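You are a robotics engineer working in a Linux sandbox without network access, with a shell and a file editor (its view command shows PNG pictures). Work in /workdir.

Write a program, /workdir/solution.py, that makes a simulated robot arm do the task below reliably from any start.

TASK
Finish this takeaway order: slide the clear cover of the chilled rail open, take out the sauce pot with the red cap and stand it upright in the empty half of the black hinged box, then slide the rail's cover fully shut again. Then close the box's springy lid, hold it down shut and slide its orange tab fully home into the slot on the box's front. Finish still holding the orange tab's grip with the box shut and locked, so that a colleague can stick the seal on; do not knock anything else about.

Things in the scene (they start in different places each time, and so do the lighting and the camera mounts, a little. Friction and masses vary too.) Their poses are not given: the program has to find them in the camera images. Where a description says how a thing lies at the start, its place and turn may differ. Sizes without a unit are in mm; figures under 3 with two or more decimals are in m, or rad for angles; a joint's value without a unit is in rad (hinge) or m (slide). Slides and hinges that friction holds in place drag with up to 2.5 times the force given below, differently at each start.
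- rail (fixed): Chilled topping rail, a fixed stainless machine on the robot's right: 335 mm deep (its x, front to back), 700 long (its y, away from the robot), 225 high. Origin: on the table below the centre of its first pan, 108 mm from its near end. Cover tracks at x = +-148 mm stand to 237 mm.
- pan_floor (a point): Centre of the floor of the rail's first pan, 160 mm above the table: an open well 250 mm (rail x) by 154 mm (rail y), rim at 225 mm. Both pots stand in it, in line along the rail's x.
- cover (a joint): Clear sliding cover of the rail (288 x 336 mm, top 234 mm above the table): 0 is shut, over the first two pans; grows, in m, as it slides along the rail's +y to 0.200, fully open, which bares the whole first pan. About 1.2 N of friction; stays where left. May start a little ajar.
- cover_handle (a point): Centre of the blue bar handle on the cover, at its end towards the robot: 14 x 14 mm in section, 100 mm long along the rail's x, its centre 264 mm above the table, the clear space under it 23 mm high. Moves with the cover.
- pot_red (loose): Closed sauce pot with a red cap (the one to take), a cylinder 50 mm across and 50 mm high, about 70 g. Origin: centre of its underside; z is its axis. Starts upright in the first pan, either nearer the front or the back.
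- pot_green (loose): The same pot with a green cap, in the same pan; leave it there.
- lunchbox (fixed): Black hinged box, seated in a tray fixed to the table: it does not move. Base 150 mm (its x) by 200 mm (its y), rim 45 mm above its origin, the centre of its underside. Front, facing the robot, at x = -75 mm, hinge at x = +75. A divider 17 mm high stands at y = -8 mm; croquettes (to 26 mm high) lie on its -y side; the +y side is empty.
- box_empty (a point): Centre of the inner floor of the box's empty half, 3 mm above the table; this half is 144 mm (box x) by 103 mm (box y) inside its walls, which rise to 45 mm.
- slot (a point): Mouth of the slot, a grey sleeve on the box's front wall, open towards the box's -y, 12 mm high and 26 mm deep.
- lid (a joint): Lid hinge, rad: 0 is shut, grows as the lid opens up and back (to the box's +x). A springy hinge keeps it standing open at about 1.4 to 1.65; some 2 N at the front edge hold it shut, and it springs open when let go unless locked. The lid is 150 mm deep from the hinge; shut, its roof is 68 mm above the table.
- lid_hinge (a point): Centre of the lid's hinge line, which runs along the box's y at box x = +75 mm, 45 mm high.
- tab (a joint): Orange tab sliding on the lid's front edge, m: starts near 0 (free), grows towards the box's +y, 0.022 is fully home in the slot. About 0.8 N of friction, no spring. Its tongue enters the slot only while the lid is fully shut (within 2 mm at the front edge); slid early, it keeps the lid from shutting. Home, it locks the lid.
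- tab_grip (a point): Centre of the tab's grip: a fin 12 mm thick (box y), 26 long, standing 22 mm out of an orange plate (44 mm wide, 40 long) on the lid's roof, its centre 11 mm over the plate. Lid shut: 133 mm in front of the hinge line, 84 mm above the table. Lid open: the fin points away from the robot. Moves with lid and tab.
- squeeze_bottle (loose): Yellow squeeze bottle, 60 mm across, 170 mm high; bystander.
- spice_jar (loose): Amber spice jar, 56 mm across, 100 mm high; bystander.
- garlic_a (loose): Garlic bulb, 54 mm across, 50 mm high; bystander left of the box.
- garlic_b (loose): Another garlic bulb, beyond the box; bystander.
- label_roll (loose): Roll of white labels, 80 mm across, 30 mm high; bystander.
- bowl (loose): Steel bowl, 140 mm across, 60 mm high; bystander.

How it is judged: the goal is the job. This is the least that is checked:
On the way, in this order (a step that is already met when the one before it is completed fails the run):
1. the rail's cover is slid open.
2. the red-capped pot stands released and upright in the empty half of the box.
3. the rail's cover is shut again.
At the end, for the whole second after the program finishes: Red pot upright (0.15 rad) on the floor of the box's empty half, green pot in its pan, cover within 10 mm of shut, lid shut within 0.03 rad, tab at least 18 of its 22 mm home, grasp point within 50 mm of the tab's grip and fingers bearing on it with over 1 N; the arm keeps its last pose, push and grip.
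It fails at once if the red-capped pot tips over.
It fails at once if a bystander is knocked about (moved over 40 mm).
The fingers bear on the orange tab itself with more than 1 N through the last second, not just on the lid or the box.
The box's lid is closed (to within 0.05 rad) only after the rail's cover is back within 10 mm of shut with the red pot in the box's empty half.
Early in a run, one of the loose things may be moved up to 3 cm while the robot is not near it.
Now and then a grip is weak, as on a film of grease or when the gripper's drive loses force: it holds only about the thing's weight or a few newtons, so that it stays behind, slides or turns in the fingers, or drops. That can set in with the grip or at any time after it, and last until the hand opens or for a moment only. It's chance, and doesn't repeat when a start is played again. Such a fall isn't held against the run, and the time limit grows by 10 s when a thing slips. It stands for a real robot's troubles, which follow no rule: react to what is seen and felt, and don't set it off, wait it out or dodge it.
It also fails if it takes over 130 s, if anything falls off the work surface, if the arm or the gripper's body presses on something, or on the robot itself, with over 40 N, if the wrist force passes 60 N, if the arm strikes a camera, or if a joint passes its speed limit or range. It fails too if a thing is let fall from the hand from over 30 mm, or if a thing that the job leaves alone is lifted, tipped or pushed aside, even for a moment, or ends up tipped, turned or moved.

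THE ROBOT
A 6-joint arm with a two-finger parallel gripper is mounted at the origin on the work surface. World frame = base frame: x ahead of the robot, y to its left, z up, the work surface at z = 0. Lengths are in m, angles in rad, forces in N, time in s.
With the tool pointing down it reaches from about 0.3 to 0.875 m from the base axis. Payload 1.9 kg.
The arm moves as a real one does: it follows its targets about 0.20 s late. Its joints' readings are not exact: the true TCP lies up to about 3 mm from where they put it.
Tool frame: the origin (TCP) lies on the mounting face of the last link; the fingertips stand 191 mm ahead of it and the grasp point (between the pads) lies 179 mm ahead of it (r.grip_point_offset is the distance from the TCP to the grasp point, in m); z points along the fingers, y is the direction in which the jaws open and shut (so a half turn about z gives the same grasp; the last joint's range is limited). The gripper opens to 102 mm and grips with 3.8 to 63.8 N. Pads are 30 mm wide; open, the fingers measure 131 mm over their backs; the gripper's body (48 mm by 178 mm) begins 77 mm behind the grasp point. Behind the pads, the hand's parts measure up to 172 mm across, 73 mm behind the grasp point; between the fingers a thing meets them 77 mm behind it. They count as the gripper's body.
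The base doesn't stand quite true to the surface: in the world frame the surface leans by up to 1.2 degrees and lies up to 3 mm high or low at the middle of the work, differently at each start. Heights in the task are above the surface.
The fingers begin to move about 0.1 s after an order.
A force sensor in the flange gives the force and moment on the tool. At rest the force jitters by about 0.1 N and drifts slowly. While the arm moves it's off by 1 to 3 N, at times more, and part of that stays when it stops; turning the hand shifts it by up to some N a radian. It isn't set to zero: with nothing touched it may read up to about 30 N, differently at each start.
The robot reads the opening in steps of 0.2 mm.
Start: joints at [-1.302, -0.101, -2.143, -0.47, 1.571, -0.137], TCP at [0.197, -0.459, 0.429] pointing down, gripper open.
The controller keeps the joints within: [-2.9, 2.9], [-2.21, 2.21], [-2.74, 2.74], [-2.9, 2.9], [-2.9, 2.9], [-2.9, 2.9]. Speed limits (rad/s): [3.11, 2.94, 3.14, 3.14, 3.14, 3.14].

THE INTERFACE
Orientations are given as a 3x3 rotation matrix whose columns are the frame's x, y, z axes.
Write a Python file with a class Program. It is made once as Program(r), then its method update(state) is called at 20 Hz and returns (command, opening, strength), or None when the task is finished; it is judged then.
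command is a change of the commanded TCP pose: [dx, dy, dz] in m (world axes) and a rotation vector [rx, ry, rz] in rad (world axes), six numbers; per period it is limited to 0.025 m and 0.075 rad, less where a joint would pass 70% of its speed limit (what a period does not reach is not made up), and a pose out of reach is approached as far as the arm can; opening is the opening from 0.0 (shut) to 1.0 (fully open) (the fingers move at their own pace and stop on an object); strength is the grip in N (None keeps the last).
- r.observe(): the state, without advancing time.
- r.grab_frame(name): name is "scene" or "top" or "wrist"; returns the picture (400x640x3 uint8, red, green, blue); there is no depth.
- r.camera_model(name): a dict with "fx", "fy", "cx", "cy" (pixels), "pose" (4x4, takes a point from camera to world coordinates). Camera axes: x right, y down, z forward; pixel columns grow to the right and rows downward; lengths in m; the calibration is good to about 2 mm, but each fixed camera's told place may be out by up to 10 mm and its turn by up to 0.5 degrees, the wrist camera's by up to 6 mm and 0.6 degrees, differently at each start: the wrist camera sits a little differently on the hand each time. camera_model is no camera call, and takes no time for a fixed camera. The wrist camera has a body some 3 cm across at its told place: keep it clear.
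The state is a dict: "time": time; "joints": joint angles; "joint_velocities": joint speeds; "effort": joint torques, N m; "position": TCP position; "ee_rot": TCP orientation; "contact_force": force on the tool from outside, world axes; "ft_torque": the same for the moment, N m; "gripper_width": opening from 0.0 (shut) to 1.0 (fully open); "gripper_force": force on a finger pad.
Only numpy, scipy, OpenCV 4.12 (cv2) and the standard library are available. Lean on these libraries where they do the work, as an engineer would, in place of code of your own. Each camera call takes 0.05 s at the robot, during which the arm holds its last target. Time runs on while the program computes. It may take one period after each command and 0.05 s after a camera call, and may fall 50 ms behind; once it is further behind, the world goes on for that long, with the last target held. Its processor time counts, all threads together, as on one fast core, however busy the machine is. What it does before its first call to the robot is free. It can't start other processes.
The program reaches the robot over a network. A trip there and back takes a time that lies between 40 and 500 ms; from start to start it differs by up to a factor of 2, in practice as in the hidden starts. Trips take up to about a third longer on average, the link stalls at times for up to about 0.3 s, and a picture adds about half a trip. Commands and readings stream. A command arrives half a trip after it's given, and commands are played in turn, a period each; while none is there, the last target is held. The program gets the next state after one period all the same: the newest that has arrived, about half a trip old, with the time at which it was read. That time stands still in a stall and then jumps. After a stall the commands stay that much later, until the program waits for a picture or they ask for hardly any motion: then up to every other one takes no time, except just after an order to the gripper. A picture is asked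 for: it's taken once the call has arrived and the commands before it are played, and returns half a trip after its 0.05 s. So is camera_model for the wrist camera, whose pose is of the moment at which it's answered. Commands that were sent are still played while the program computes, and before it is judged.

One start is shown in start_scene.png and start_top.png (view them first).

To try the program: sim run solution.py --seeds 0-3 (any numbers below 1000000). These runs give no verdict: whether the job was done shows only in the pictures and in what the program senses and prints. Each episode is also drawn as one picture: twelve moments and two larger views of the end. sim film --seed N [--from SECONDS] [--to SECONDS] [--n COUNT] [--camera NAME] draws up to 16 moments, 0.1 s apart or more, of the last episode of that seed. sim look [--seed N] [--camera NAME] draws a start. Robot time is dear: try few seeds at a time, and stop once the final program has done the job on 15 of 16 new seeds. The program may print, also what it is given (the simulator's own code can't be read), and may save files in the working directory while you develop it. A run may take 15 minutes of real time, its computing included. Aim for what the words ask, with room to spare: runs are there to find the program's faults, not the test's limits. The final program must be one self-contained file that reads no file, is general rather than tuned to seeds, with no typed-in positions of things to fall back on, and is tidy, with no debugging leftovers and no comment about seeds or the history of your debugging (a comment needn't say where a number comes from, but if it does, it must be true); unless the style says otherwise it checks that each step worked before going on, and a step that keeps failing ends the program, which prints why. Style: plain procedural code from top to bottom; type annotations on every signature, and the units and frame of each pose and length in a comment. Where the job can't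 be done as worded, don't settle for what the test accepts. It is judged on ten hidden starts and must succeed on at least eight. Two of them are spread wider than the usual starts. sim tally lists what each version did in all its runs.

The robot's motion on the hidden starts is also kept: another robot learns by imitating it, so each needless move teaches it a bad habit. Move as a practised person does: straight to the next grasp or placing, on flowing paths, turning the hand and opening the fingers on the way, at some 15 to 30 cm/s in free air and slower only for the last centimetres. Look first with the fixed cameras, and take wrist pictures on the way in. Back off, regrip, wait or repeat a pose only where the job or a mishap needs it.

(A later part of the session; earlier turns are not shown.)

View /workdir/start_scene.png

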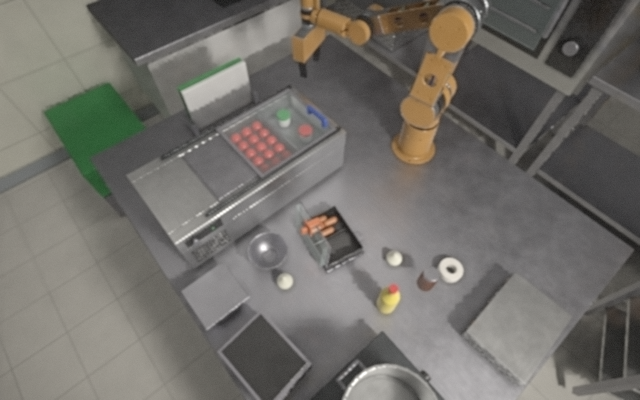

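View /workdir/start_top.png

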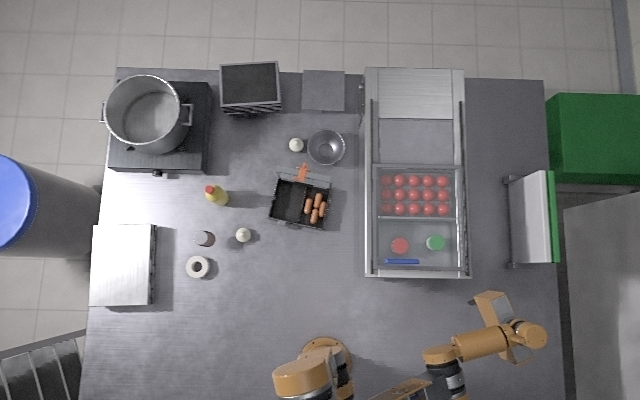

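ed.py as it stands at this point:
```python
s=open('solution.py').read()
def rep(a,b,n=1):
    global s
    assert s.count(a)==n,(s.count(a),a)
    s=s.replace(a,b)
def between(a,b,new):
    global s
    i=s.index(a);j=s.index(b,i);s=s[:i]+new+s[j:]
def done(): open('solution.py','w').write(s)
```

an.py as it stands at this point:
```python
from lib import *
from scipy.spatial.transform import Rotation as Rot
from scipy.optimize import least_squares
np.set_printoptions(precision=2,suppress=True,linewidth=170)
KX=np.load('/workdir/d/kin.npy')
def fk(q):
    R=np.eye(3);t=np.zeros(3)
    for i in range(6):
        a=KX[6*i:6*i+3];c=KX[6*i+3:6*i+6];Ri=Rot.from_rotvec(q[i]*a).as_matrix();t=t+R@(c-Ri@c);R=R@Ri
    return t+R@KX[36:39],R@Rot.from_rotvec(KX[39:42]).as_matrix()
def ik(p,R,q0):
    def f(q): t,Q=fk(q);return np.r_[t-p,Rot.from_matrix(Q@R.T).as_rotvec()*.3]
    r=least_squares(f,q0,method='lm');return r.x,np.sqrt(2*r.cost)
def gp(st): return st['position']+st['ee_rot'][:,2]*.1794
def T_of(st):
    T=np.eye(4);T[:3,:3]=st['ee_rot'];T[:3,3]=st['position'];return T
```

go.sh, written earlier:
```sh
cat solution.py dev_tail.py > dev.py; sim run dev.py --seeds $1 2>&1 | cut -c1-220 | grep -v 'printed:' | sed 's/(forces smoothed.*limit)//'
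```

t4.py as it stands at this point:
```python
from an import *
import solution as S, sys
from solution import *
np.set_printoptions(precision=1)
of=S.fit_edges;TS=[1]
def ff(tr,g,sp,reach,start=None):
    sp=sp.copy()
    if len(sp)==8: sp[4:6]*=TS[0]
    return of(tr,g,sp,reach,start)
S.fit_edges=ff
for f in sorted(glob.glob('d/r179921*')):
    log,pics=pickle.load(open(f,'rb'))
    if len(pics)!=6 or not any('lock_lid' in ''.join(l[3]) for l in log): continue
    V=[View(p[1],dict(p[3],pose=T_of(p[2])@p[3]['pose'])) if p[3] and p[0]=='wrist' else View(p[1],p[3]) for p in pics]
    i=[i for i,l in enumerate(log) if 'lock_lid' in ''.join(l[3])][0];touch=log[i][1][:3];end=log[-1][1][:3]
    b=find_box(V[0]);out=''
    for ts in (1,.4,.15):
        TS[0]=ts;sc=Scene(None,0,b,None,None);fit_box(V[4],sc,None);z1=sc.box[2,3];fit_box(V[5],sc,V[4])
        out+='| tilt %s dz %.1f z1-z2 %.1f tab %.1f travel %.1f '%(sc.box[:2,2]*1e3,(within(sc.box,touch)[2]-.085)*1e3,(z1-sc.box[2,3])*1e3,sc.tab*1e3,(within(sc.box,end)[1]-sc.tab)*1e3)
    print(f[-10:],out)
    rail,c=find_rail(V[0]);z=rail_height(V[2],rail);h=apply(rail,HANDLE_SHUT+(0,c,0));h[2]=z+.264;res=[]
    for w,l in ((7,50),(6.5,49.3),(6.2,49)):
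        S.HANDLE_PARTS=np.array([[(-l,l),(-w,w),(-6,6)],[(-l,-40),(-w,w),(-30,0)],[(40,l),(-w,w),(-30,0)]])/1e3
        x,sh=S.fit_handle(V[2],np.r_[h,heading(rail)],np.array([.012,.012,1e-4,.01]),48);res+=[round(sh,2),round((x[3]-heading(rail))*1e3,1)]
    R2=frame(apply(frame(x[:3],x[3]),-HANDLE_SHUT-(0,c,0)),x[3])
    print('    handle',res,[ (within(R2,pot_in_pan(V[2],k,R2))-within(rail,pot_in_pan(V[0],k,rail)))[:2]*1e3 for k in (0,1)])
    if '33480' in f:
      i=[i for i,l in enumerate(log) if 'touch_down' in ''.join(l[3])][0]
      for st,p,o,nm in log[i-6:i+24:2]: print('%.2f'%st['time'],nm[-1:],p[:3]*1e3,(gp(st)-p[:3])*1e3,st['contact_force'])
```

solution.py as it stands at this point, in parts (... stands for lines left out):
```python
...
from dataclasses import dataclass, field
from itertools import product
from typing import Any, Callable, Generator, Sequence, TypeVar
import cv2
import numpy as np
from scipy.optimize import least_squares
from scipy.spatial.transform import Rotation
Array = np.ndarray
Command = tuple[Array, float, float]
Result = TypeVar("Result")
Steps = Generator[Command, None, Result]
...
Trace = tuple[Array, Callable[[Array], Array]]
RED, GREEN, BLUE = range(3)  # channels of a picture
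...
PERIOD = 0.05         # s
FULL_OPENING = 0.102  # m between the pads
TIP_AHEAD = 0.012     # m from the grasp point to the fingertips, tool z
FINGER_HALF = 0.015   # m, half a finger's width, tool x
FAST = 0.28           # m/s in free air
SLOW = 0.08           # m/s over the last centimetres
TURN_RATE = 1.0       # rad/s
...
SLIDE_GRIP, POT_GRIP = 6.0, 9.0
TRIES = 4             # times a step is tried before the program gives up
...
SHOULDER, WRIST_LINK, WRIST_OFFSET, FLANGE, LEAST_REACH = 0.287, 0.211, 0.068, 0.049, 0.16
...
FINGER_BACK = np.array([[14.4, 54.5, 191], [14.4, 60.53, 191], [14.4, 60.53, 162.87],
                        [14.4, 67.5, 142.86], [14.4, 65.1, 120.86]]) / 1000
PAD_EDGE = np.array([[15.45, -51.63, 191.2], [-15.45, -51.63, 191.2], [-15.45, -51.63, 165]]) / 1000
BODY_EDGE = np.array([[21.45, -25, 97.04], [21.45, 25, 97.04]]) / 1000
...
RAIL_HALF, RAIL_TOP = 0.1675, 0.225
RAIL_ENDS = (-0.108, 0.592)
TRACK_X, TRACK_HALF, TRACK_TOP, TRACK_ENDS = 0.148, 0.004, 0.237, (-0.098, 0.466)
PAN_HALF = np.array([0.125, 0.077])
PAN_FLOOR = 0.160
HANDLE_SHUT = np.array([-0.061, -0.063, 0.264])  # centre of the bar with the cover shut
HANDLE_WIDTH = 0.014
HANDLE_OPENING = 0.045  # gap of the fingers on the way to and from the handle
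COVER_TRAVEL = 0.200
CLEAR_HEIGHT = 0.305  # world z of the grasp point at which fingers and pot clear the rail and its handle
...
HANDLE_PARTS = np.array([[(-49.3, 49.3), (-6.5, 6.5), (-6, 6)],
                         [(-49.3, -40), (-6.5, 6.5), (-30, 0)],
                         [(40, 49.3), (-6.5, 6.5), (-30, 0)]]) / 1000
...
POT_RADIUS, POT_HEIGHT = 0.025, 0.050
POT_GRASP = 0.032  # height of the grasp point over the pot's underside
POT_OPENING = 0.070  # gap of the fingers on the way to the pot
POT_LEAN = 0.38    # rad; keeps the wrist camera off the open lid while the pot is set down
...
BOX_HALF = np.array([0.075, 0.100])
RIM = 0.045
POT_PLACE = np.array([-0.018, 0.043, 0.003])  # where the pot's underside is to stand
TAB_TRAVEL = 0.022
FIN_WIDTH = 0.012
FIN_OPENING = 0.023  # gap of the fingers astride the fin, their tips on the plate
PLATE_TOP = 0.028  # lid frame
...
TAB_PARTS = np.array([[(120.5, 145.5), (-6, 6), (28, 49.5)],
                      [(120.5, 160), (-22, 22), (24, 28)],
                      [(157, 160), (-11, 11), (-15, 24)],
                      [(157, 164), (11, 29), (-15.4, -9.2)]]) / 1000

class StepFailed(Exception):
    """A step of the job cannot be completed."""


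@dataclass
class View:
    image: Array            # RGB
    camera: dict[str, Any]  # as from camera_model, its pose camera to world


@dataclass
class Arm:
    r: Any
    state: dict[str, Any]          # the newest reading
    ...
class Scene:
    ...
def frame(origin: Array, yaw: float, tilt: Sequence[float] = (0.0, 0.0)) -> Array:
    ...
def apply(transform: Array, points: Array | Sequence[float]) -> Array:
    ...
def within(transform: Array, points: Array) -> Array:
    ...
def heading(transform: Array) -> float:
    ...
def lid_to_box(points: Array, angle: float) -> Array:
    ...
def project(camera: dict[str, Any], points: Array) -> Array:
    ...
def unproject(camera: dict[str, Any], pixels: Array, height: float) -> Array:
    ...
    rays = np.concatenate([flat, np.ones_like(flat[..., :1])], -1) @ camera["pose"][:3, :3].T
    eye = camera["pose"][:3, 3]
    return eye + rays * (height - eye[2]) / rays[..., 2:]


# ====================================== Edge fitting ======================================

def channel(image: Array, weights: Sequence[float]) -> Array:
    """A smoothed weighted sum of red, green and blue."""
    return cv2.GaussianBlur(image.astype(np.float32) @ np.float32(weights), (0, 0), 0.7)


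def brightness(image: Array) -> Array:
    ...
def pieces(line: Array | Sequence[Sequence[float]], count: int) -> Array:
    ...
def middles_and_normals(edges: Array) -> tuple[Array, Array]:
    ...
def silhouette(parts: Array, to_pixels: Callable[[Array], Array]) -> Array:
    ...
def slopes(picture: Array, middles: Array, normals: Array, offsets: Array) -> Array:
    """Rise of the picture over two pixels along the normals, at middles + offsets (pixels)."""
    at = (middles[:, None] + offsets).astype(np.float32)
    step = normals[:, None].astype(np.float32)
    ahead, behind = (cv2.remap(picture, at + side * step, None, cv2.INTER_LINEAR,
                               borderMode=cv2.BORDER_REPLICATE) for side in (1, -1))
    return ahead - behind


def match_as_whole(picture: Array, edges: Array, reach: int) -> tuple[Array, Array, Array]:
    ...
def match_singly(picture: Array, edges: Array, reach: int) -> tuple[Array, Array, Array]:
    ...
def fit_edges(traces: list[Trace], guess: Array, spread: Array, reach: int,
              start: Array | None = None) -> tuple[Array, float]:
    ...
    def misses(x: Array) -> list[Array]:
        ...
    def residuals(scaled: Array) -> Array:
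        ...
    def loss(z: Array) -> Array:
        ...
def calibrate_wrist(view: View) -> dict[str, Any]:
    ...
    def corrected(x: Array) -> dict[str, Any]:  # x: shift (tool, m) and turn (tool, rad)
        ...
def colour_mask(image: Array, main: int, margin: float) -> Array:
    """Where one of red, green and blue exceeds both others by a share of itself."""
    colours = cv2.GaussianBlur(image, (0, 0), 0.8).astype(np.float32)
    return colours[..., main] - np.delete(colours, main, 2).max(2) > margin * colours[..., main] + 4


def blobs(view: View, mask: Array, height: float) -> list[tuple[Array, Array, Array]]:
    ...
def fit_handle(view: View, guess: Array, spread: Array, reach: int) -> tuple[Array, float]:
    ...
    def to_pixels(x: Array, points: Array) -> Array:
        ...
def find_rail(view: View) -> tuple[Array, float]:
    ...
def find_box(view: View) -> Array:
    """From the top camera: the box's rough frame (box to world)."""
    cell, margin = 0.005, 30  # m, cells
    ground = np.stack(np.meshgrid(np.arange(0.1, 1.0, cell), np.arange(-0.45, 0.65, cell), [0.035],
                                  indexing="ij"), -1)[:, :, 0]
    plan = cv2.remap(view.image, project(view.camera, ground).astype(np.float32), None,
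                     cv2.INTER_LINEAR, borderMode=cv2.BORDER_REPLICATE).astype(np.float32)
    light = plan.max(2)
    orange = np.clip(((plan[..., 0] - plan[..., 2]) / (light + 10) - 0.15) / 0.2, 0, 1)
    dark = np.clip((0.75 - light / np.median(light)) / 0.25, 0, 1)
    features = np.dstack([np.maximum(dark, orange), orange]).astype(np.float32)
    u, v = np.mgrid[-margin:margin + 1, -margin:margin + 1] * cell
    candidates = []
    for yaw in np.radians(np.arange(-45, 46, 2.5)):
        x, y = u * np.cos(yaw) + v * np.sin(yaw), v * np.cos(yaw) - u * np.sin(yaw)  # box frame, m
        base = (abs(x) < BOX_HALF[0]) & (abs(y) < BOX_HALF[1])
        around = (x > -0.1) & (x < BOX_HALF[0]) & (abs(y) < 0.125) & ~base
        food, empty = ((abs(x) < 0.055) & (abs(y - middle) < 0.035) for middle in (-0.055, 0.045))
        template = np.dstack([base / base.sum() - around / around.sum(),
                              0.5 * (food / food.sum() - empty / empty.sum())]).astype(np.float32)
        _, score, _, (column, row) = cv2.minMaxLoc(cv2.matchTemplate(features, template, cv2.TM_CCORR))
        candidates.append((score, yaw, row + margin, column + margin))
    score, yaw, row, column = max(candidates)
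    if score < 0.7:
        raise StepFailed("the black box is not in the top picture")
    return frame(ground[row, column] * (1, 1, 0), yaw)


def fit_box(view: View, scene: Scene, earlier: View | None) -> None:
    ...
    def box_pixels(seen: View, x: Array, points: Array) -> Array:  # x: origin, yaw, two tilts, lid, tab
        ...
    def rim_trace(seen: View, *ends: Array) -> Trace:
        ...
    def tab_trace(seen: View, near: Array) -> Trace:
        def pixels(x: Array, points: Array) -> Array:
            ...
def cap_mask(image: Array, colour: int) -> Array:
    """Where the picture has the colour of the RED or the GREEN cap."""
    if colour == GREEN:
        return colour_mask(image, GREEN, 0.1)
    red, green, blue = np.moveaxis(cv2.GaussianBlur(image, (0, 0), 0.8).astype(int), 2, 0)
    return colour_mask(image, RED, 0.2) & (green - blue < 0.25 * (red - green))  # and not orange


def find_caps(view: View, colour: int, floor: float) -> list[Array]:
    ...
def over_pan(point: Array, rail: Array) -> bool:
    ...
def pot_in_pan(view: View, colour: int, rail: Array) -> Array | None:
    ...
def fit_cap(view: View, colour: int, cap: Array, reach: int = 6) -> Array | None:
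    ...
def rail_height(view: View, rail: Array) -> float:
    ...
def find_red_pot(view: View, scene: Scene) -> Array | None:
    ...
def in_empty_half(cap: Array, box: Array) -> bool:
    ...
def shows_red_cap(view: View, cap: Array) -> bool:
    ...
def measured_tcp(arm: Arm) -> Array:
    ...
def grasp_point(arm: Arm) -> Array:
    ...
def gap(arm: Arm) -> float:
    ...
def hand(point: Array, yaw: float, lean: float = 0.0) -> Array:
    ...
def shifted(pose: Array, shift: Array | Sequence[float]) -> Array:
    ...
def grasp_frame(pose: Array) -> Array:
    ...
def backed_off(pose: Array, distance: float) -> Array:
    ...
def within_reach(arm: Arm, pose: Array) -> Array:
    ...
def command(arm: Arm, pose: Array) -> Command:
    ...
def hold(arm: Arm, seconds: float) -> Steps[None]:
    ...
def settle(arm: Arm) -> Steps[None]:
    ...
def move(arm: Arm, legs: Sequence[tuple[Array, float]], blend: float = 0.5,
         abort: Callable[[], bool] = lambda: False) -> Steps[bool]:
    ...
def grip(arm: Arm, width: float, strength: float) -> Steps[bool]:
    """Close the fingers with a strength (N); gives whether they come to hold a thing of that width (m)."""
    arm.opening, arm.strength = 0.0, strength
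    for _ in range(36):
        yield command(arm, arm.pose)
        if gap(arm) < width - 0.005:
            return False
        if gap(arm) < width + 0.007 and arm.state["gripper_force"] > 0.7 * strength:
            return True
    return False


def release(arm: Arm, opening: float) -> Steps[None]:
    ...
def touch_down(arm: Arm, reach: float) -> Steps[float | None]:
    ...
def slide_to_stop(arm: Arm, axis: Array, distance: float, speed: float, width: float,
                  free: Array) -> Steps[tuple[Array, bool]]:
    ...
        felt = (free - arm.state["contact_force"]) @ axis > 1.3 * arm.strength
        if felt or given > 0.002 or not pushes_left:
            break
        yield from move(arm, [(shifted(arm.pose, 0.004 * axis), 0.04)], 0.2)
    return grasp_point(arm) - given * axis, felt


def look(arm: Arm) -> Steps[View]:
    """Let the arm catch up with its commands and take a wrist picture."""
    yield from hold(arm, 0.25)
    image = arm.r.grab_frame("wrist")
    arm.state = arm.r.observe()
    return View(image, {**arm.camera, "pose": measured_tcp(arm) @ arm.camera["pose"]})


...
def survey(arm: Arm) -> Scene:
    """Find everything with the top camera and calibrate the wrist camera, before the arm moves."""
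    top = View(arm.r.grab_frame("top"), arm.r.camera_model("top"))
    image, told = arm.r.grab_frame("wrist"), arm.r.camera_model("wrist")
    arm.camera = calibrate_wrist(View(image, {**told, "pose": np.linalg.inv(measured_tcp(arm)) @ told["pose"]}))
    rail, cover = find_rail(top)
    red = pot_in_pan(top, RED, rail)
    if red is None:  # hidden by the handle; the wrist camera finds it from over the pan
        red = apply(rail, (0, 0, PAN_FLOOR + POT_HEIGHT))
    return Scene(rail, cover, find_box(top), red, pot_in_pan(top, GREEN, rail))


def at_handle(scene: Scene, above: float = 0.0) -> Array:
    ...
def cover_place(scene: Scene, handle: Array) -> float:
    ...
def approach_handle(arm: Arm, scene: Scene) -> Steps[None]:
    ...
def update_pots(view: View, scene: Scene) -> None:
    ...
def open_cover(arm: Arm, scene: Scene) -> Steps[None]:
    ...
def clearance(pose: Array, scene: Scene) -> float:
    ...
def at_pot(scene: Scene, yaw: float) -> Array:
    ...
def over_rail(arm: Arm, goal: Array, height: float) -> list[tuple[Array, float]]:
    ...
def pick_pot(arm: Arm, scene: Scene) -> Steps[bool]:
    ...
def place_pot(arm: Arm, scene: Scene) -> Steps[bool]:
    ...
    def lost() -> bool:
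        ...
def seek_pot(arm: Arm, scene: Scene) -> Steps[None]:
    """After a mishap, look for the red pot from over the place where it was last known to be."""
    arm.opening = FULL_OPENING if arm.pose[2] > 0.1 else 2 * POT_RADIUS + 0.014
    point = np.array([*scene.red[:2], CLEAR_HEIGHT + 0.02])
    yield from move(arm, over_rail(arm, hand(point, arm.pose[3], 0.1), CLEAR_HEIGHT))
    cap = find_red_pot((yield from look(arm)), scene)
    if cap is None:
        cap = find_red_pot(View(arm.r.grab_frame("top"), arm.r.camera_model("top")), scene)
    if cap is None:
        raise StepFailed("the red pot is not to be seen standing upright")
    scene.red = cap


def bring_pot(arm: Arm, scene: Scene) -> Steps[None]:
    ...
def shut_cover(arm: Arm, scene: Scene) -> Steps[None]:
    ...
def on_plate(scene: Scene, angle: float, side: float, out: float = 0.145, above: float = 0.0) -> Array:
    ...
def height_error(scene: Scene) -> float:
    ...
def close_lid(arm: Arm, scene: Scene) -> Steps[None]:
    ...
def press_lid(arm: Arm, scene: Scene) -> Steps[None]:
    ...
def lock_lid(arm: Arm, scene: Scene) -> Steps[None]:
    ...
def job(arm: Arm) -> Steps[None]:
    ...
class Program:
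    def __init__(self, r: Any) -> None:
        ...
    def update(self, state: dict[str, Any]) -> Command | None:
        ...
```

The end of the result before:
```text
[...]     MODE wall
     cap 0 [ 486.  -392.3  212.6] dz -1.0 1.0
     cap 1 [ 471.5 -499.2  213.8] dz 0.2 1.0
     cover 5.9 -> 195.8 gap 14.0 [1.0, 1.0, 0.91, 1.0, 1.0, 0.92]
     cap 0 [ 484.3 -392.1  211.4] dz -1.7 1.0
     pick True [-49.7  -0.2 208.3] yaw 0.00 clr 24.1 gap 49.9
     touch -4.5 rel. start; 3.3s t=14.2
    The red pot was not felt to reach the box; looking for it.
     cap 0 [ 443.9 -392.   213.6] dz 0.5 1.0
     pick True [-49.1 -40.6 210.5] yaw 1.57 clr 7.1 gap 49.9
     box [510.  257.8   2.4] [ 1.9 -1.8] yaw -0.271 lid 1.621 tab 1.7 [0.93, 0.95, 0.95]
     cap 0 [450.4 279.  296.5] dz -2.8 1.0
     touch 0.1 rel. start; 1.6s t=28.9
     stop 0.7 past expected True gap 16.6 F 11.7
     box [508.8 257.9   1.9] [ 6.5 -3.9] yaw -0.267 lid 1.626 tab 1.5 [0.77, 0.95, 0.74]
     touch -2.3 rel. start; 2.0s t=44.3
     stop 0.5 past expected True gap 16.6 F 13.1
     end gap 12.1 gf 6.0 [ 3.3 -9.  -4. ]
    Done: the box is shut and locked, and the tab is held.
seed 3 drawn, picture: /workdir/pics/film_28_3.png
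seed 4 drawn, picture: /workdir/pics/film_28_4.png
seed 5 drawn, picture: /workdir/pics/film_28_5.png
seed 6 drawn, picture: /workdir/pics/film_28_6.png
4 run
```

```bash
cd /workdir; python3 - <<'E'
from ed import *
rep("gap(arm) < width + 0.007","gap(arm) < width + 0.010")
done()
E
cat > t5.py <<'E'
from an import *
import solution as S, sys
from solution import *
np.set_printoptions(precision=1)
rng=np.random.default_rng(0)
def alter(v):
    g=rng.uniform(.55,1.35)*rng.uniform(.93,1.07,3);im=np.clip(v.image*g+rng.normal(0,2,v.image.shape),0,255).astype(np.uint8);return View(im,v.camera)
seen=set()
for f in sorted(glob.glob('d/r179921*'))[::-1]:
    log,pics=pickle.load(open(f,'rb'))
    if len(pics)!=6 or f[-9:] in seen: continue
    seen.add(f[-9:])
    V=[View(p[1],dict(p[3],pose=T_of(p[2])@p[3]['pose'])) if p[3] and p[0]=='wrist' else View(p[1],p[3]) for p in pics]
    rail,c=find_rail(V[0]);z=rail_height(V[2],rail);h=apply(rail,HANDLE_SHUT+(0,c,0));h[2]=z+.264;sp=np.array([.012,.012,1e-4,.01])
    x0,_=fit_handle(V[2],np.r_[h,heading(rail)],sp,48);b=find_box(V[0]);s0=Scene(None,0,b,None,None);fit_box(V[4],s0,None);fit_box(V[5],s0,V[4])
    M0=np.linalg.inv(T_of(P[0]['st']))@P[0]['wrist'][1]['pose'];cv=View(pics[1][1],dict(P[0]['wrist'][1],pose=M0));c0=calibrate_wrist(cv)['pose']
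    H=[];B=[];R=[];C=[];sh=[]
    for k in range(int(sys.argv[1])):
        x,s=fit_handle(alter(V[2]),x0+np.r_[rng.uniform(-.022,.022,2),rng.normal()*.002,rng.normal()*.012],sp,48);H.append(abs(x-x0)*1e3);sh.append(s)
        sc=Scene(None,0,frame(s0.box[:3,3]*(1,1,0)+np.r_[rng.uniform(-.024,.024,2),0],heading(s0.box)+rng.uniform(-.07,.07)),None,None)
        try:
            a=alter(V[4]);fit_box(a,sc,None);e1=sc.box[:3,3]-s0.box[:3,3];fit_box(alter(V[5]),sc,a);B.append(abs(np.r_[e1,sc.box[:3,3]-s0.box[:3,3],heading(sc.box)-heading(s0.box),sc.lid-s0.lid,sc.tab-s0.tab])*1e3)
        except StepFailed as e: print('FAIL box')
        try:
            t=alter(V[0]);r2,c2=find_rail(t);b2=find_box(t);R.append(np.r_[abs(c2-c),np.linalg.norm(b2[:3,3]-b[:3,3]),abs(heading(b2)-heading(b))]*1e3);assert pot_in_pan(t,0,r2) is not None
        except (StepFailed,AssertionError) as e: print('FAIL',e)
        C.append(abs(calibrate_wrist(alter(cv))['pose']-c0)[:3,3].max()*1e3)
    print(f[-9:],'handle',np.max(H,0),round(min(sh),2),'box',np.max(B,0),'top',np.max(R,0),'cal %.1f'%max(C))
E
OMP_NUM_THREADS=1 python3 t5.py 16
```

```text
FAIL the cover's blue handle is not in the top picture
FAIL the cover's blue handle is not in the top picture
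33480.pkl handle [0.7 2.5 4.3 2.9] 0.79 box [3.  0.7 2.6 0.6 0.3 1.1 4.2 8.  0.7] top [ 0.7  5.  43.6] cal 0.2
FAIL the cover's blue handle is not in the top picture
36302.pkl handle [0.6 2.1 3.4 4.7] 0.71 box [5.3 3.7 5.2 0.2 0.1 0.4 1.7 3.3 0.4] top [ 1.   5.  43.6] cal 0.9
FAIL the cover's blue handle is not in the top picture
FAIL the cover's blue handle is not in the top picture
34482.pkl handle [0.6 2.4 3.9 2.9] 0.92 box [ 0.9  1.   3.2  1.7  0.5  0.7  2.9 11.5  0.7] top [1. 0. 0.] cal 0.5
FAIL the rail's outline does not fit the top picture
FAIL the cover's blue handle is not in the top picture
FAIL the cover's blue handle is not in the top picture
32888.pkl handle [0.3 6.1 3.3 7.1] 0.79 box [ 3.6  0.3  2.7  1.7  0.4  0.3  2.2 14.4  0.2] top [0.3 0.  0. ] cal 0.6
02406.pkl handle [0.4 2.5 4.  7. ] 0.79 box [2.1 0.1 1.4 0.2 0.1 0.5 8.  3.2 0.5] top [0.8 0.  0. ] cal 0.2
```

```bash
cd /workdir; python3 - <<'E'
from ed import *
rep("    image: Array            # RGB\n","    image: Array            # RGB, balanced\n")
rep("def channel(",'''def balanced(image: Array) -> Array:
    """A picture scaled so that its median colour, mostly that of steel, is a middle grey."""
    median = np.median(image[::4, ::4], axis=(0, 1))
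    return (image * (115 / np.maximum(median, 20))).astype(np.float32)


def channel(''')
rep("image.astype(np.float32) @ np.float32(weights)","image @ np.float32(weights)")
rep("cv2.GaussianBlur(image, (0, 0), 0.8).astype(np.float32)","cv2.GaussianBlur(image, (0, 0), 0.8)")
rep("cv2.GaussianBlur(image, (0, 0), 0.8).astype(int)","cv2.GaussianBlur(image, (0, 0), 0.8)")
rep("borderMode=cv2.BORDER_REPLICATE).astype(np.float32)","borderMode=cv2.BORDER_REPLICATE)")
rep('View(arm.r.grab_frame("top"), arm.r.camera_model("top"))','look_from_top(arm)',2)
rep('''def look(arm''','''def look_from_top(arm: Arm) -> View:
    return View(balanced(arm.r.grab_frame("top")), arm.r.camera_model("top"))


def look(arm''')
rep('''    image = arm.r.grab_frame("wrist")
''','''    image = balanced(arm.r.grab_frame("wrist"))
''')
rep('image, told = arm.r.grab_frame("wrist"),','image, told = balanced(arm.r.grab_frame("wrist")),')
done()
s=open('t5.py').read()
s=s.replace("im=np.clip(v.image*g","im=np.clip(v.raw*g").replace("return View(im,v.camera)","return View(balanced(im),v.camera)")
s=s.replace("    rail,c=","    for v in V: v.raw=v.image;v.image=balanced(v.raw)\n    rail,c=").replace("c0=calibrate","cv.raw=cv.image;cv.image=balanced(cv.raw);c0=calibrate")
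open('t5.py','w').write(s)
E
OMP_NUM_THREADS=1 python3 t5.py 12; bash go.sh 7-14 | grep -v -e ' cap ' -e drawn
```

```text
33480.pkl handle [0.6 2.3 4.3 3.8] 0.84 box [2.6 0.7 2.2 0.6 0.4 1.4 3.3 7.9 1.1] top [ 0.3  5.  43.6] cal 0.1
36302.pkl handle [0.5 1.2 2.3 2.8] 0.79 box [3.5 1.4 1.2 0.4 0.1 0.3 2.  5.4 0.3] top [ 0.7  0.  43.6] cal 0.2
34482.pkl handle [0.4 4.6 3.3 3.7] 0.86 box [ 0.8  0.5  2.3  1.9  0.5  0.7  6.4 12.7  0.4] top [0.6 0.  0. ] cal 0.1
32888.pkl handle [0.4 5.5 3.9 5.9] 0.82 box [ 7.6  4.5 17.2  1.6  0.3  0.3  2.9 10.3  0.3] top [0.5 0.  0. ] cal 0.1
02406.pkl handle [0.3 1.7 3.3 6.9] 0.79 box [2.1 0.2 1.2 0.2 0.1 0.3 3.6 5.2 0.3] top [0.2 0.  0. ] cal 0.1
seed 7: ran (37.3 s, 0.62 s of it while the program computed)
  peaks : {'wrist_N': 29.34, 'joint_speed': 0.5}
    d/r1799219246_29864.pkl
     cover 22.1 -> 197.4 gap 14.0 [1.0, 1.0, 0.94, 1.0, 1.0, 0.84]
     pick True [ 63.8  -3.4 207.9] yaw 0.00 clr 21.6 gap 49.9
     box [507.7 101.4   1.2] [ 1.5 -2.7] yaw 0.311 lid 1.527 tab 2.4 [0.96, 0.9, 0.86]
     touch -0.0 rel. start; 1.0s t=16.9
     stop 2.0 past expected True gap 17.3 F 11.7
     box [504.6 100.1   1.7] [-0.3 -5.4] yaw 0.311 lid 1.549 tab 1.3 [0.71, 0.83, 0.48]
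     touch -4.0 rel. start; 1.9s t=30.5
     stop 1.0 past expected True gap 12.3 F 19.3
     end gap 12.3 gf 10.1 [ 17.   -4.9 -11. ]
    Done: the box is shut and locked, and the tab is held.
seed 8: ran (38.68 s, 0.67 s of it while the program computed)
  peaks : {'wrist_N': 24.65, 'joint_speed': 0.37}
    d/r1799219246_34057.pkl
     cover 18.8 -> 196.7 gap 14.0 [0.98, 1.0, 0.94, 1.0, 1.0, 0.89]
     pick True [-50.6  -5.8 208.8] yaw -0.00 clr 19.2 gap 49.9
     box [565.5 113.2  -1.6] [ 3.3 -1.5] yaw -0.136 lid 1.545 tab 2.7 [0.96, 1.0, 0.96]
     touch -0.7 rel. start; 2.0s t=17.5
     stop 0.9 past expected True gap 16.4 F 12.2
     box [562.8 113.3  -2.6] [ 1.2 -5.1] yaw -0.131 lid 1.568 tab 2.4 [0.84, 0.93, 0.63]
     touch -2.1 rel. start; 2.0s t=31.6
     stop 1.0 past expected True gap 12.7 F 15.4
     end gap 12.3 gf 6.0 [ 5.  -8.6 -6.7]
    Done: the box is shut and locked, and the tab is held.
seed 9: ran (37.54 s, 0.7 s of it while the program computed)
  peaks : {'wrist_N': 31.65, 'joint_speed': 0.36}
    d/r1799219246_36727.pkl
     cover 22.4 -> 196.2 gap 14.0 [1.0, 1.0, 0.83, 1.0, 1.0, 0.94]
     pick True [-53.6   7.5 208.2] yaw -0.00 clr 17.5 gap 49.9
     box [614.9  89.2  -3.1] [2.1 0. ] yaw -0.100 lid 1.483 tab 3.6 [0.95, 0.98, 0.89]
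     touch -1.3 rel. start; 1.7s t=16.8
     stop 0.1 past expected True gap 18.6 F 11.6
     box [611.6  89.8  -4.2] [ 7.8 -0.2] yaw -0.096 lid 1.503 tab 3.1 [0.69, 0.83, 0.49]
     touch -1.6 rel. start; 1.5s t=31.0
     stop 0.9 past expected True gap 15.1 F 10.6
     end gap 12.3 gf 6.0 [ 4.8 -7.4 -4.7]
    Done: the box is shut and locked, and the tab is held.
seed 10: ran (37.74 s, 0.65 s of it while the program computed)
  peaks : {'wrist_N': 23.29, 'joint_speed': 0.35}
    d/r1799219246_34692.pkl
     cover 22.9 -> 195.8 gap 14.0 [1.0, 1.0, 0.85, 0.9, 0.73, 0.85]
     pick True [ 54.8   9.2 209.8] yaw -0.00 clr 15.8 gap 49.9
     box [574.2 163.4  -0.2] [ 2.8 -2.5] yaw -0.207 lid 1.453 tab 3.1 [0.98, 1.0, 0.98]
     touch 1.0 rel. start; 1.2s t=16.9
     stop 0.3 past expected True gap 17.9 F 12.0
     box [571.1 163.9   0.6] [ 3.7 -4.9] yaw -0.203 lid 1.469 tab 2.7 [0.76, 0.75, 0.71]
     touch -2.1 rel. start; 1.8s t=30.8
     stop 1.4 past expected True gap 12.3 F 17.4
     end gap 12.3 gf 9.7 [-1.  -8.7 -0.9]
    Done: the box is shut and locked, and the tab is held.
seed 11: ran (36.53 s, 0.68 s of it while the program computed)
  peaks : {'wrist_N': 33.06, 'joint_speed': 0.4}
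    d/r1799219272_32815.pkl
     cover 16.1 -> 197.9 gap 14.0 [1.0, 1.0, 0.91, 1.0, 1.0, 0.82]
     pick True [-64.2   9.5 208.7] yaw -0.00 clr 15.5 gap 49.9
     box [581.1  33.7  -2.8] [1.  1.4] yaw 0.111 lid 1.571 tab 3.6 [0.96, 0.74, 0.75]
     touch -1.6 rel. start; 1.6s t=16.3
     stop -0.4 past expected True gap 22.3 F 11.9
     box [577.8  33.1  -3.3] [3.8 0.6] yaw 0.107 lid 1.591 tab 3.2 [0.81, 0.92, 0.68]
     touch -2.9 rel. start; 1.6s t=30.1
     stop 1.4 past expected True gap 14.3 F 13.6
     end gap 12.1 gf 6.2 [ 13.5  -7.3 -10.3]
    Done: the box is shut and locked, and the tab is held.
seed 12: ran (38.49 s, 0.67 s of it while the program computed)
  peaks : {'wrist_N': 29.82, 'joint_speed': 0.43}
    d/r1799219273_31765.pkl
     cover 13.4 -> 196.9 gap 14.5 [1.0, 1.0, 0.82, 1.0, 0.62, 0.79]
     pick True [-53.3  -6.4 206.2] yaw 0.00 clr 18.6 gap 49.9
     box [509.1 162.3  -1.4] [0.9 0.7] yaw 0.007 lid 1.540 tab 3.4 [0.91, 0.99, 0.91]
     touch -0.9 rel. start; 1.9s t=17.0
     stop 1.1 past expected True gap 19.7 F 11.9
     box [505.1 162.1  -0.6] [-2.4 -3.1] yaw 0.007 lid 1.566 tab 3.6 [0.69, 0.92, 0.66]
     touch -3.1 rel. start; 2.5s t=30.9
     stop 1.0 past expected True gap 15.1 F 11.1
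     end gap 12.1 gf 6.0 [12.4 -6.6 -8.9]
    Done: the box is shut and locked, and the tab is held.
seed 13: ran (36.35 s, 0.67 s of it while the program computed)
  peaks : {'wrist_N': 24.39, 'joint_speed': 0.48}
    d/r1799219273_37153.pkl
     cover 4.0 -> 196.4 gap 14.0 [1.0, 1.0, 0.85, 0.67, 1.0, 0.93]
     pick True [ 65.5  10.5 208.5] yaw -0.00 clr 14.5 gap 49.9
     box [453.4 190.3   1.1] [ 3.8 -2.8] yaw 0.022 lid 1.588 tab 0.8 [0.93, 0.95, 0.87]
     touch -0.1 rel. start; 1.3s t=16.0
     stop 0.2 past expected True gap 17.9 F 11.4
     box [448.5 189.4   0.8] [ 2.2 -5.4] yaw 0.019 lid 1.624 tab 0.5 [0.8, 0.87, 0.53]
     touch -2.5 rel. start; 1.6s t=29.9
     stop 0.8 past expected True gap 12.3 F 21.5
     end gap 12.3 gf 9.1 [  2.3 -10.1  -3.6]
    Done: the box is shut and locked, and the tab is held.
seed 14: ran (34.18 s, 0.64 s of it while the program computed)
  peaks : {'wrist_N': 29.38, 'joint_speed': 0.5}
    d/r1799219274_34568.pkl
     cover 29.0 -> 196.7 gap 14.0 [1.0, 1.0, 0.86, 1.0, 0.81, 0.89]
     pick True [ 48.2   5.1 210.1] yaw -0.00 clr 19.9 gap 49.9
     box [512.3  23.6  -1.1] [1.3 0. ] yaw 0.058 lid 1.589 tab 1.6 [0.98, 0.92, 0.85]
     touch -1.7 rel. start; 1.3s t=15.0
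     stop 1.9 past expected True gap 16.4 F 12.1
     box [510.3  23.3  -1.5] [ 2.4 -2.6] yaw 0.058 lid 1.602 tab 2.0 [0.76, 0.9, 0.77]
     touch -2.4 rel. start; 1.3s t=28.1
     stop 1.1 past expected True gap 14.0 F 13.7
     end gap 12.1 gf 6.0 [  9.1  -5.8 -10.1]
    Done: the box is shut and locked, and the tab is held.
8 run
```

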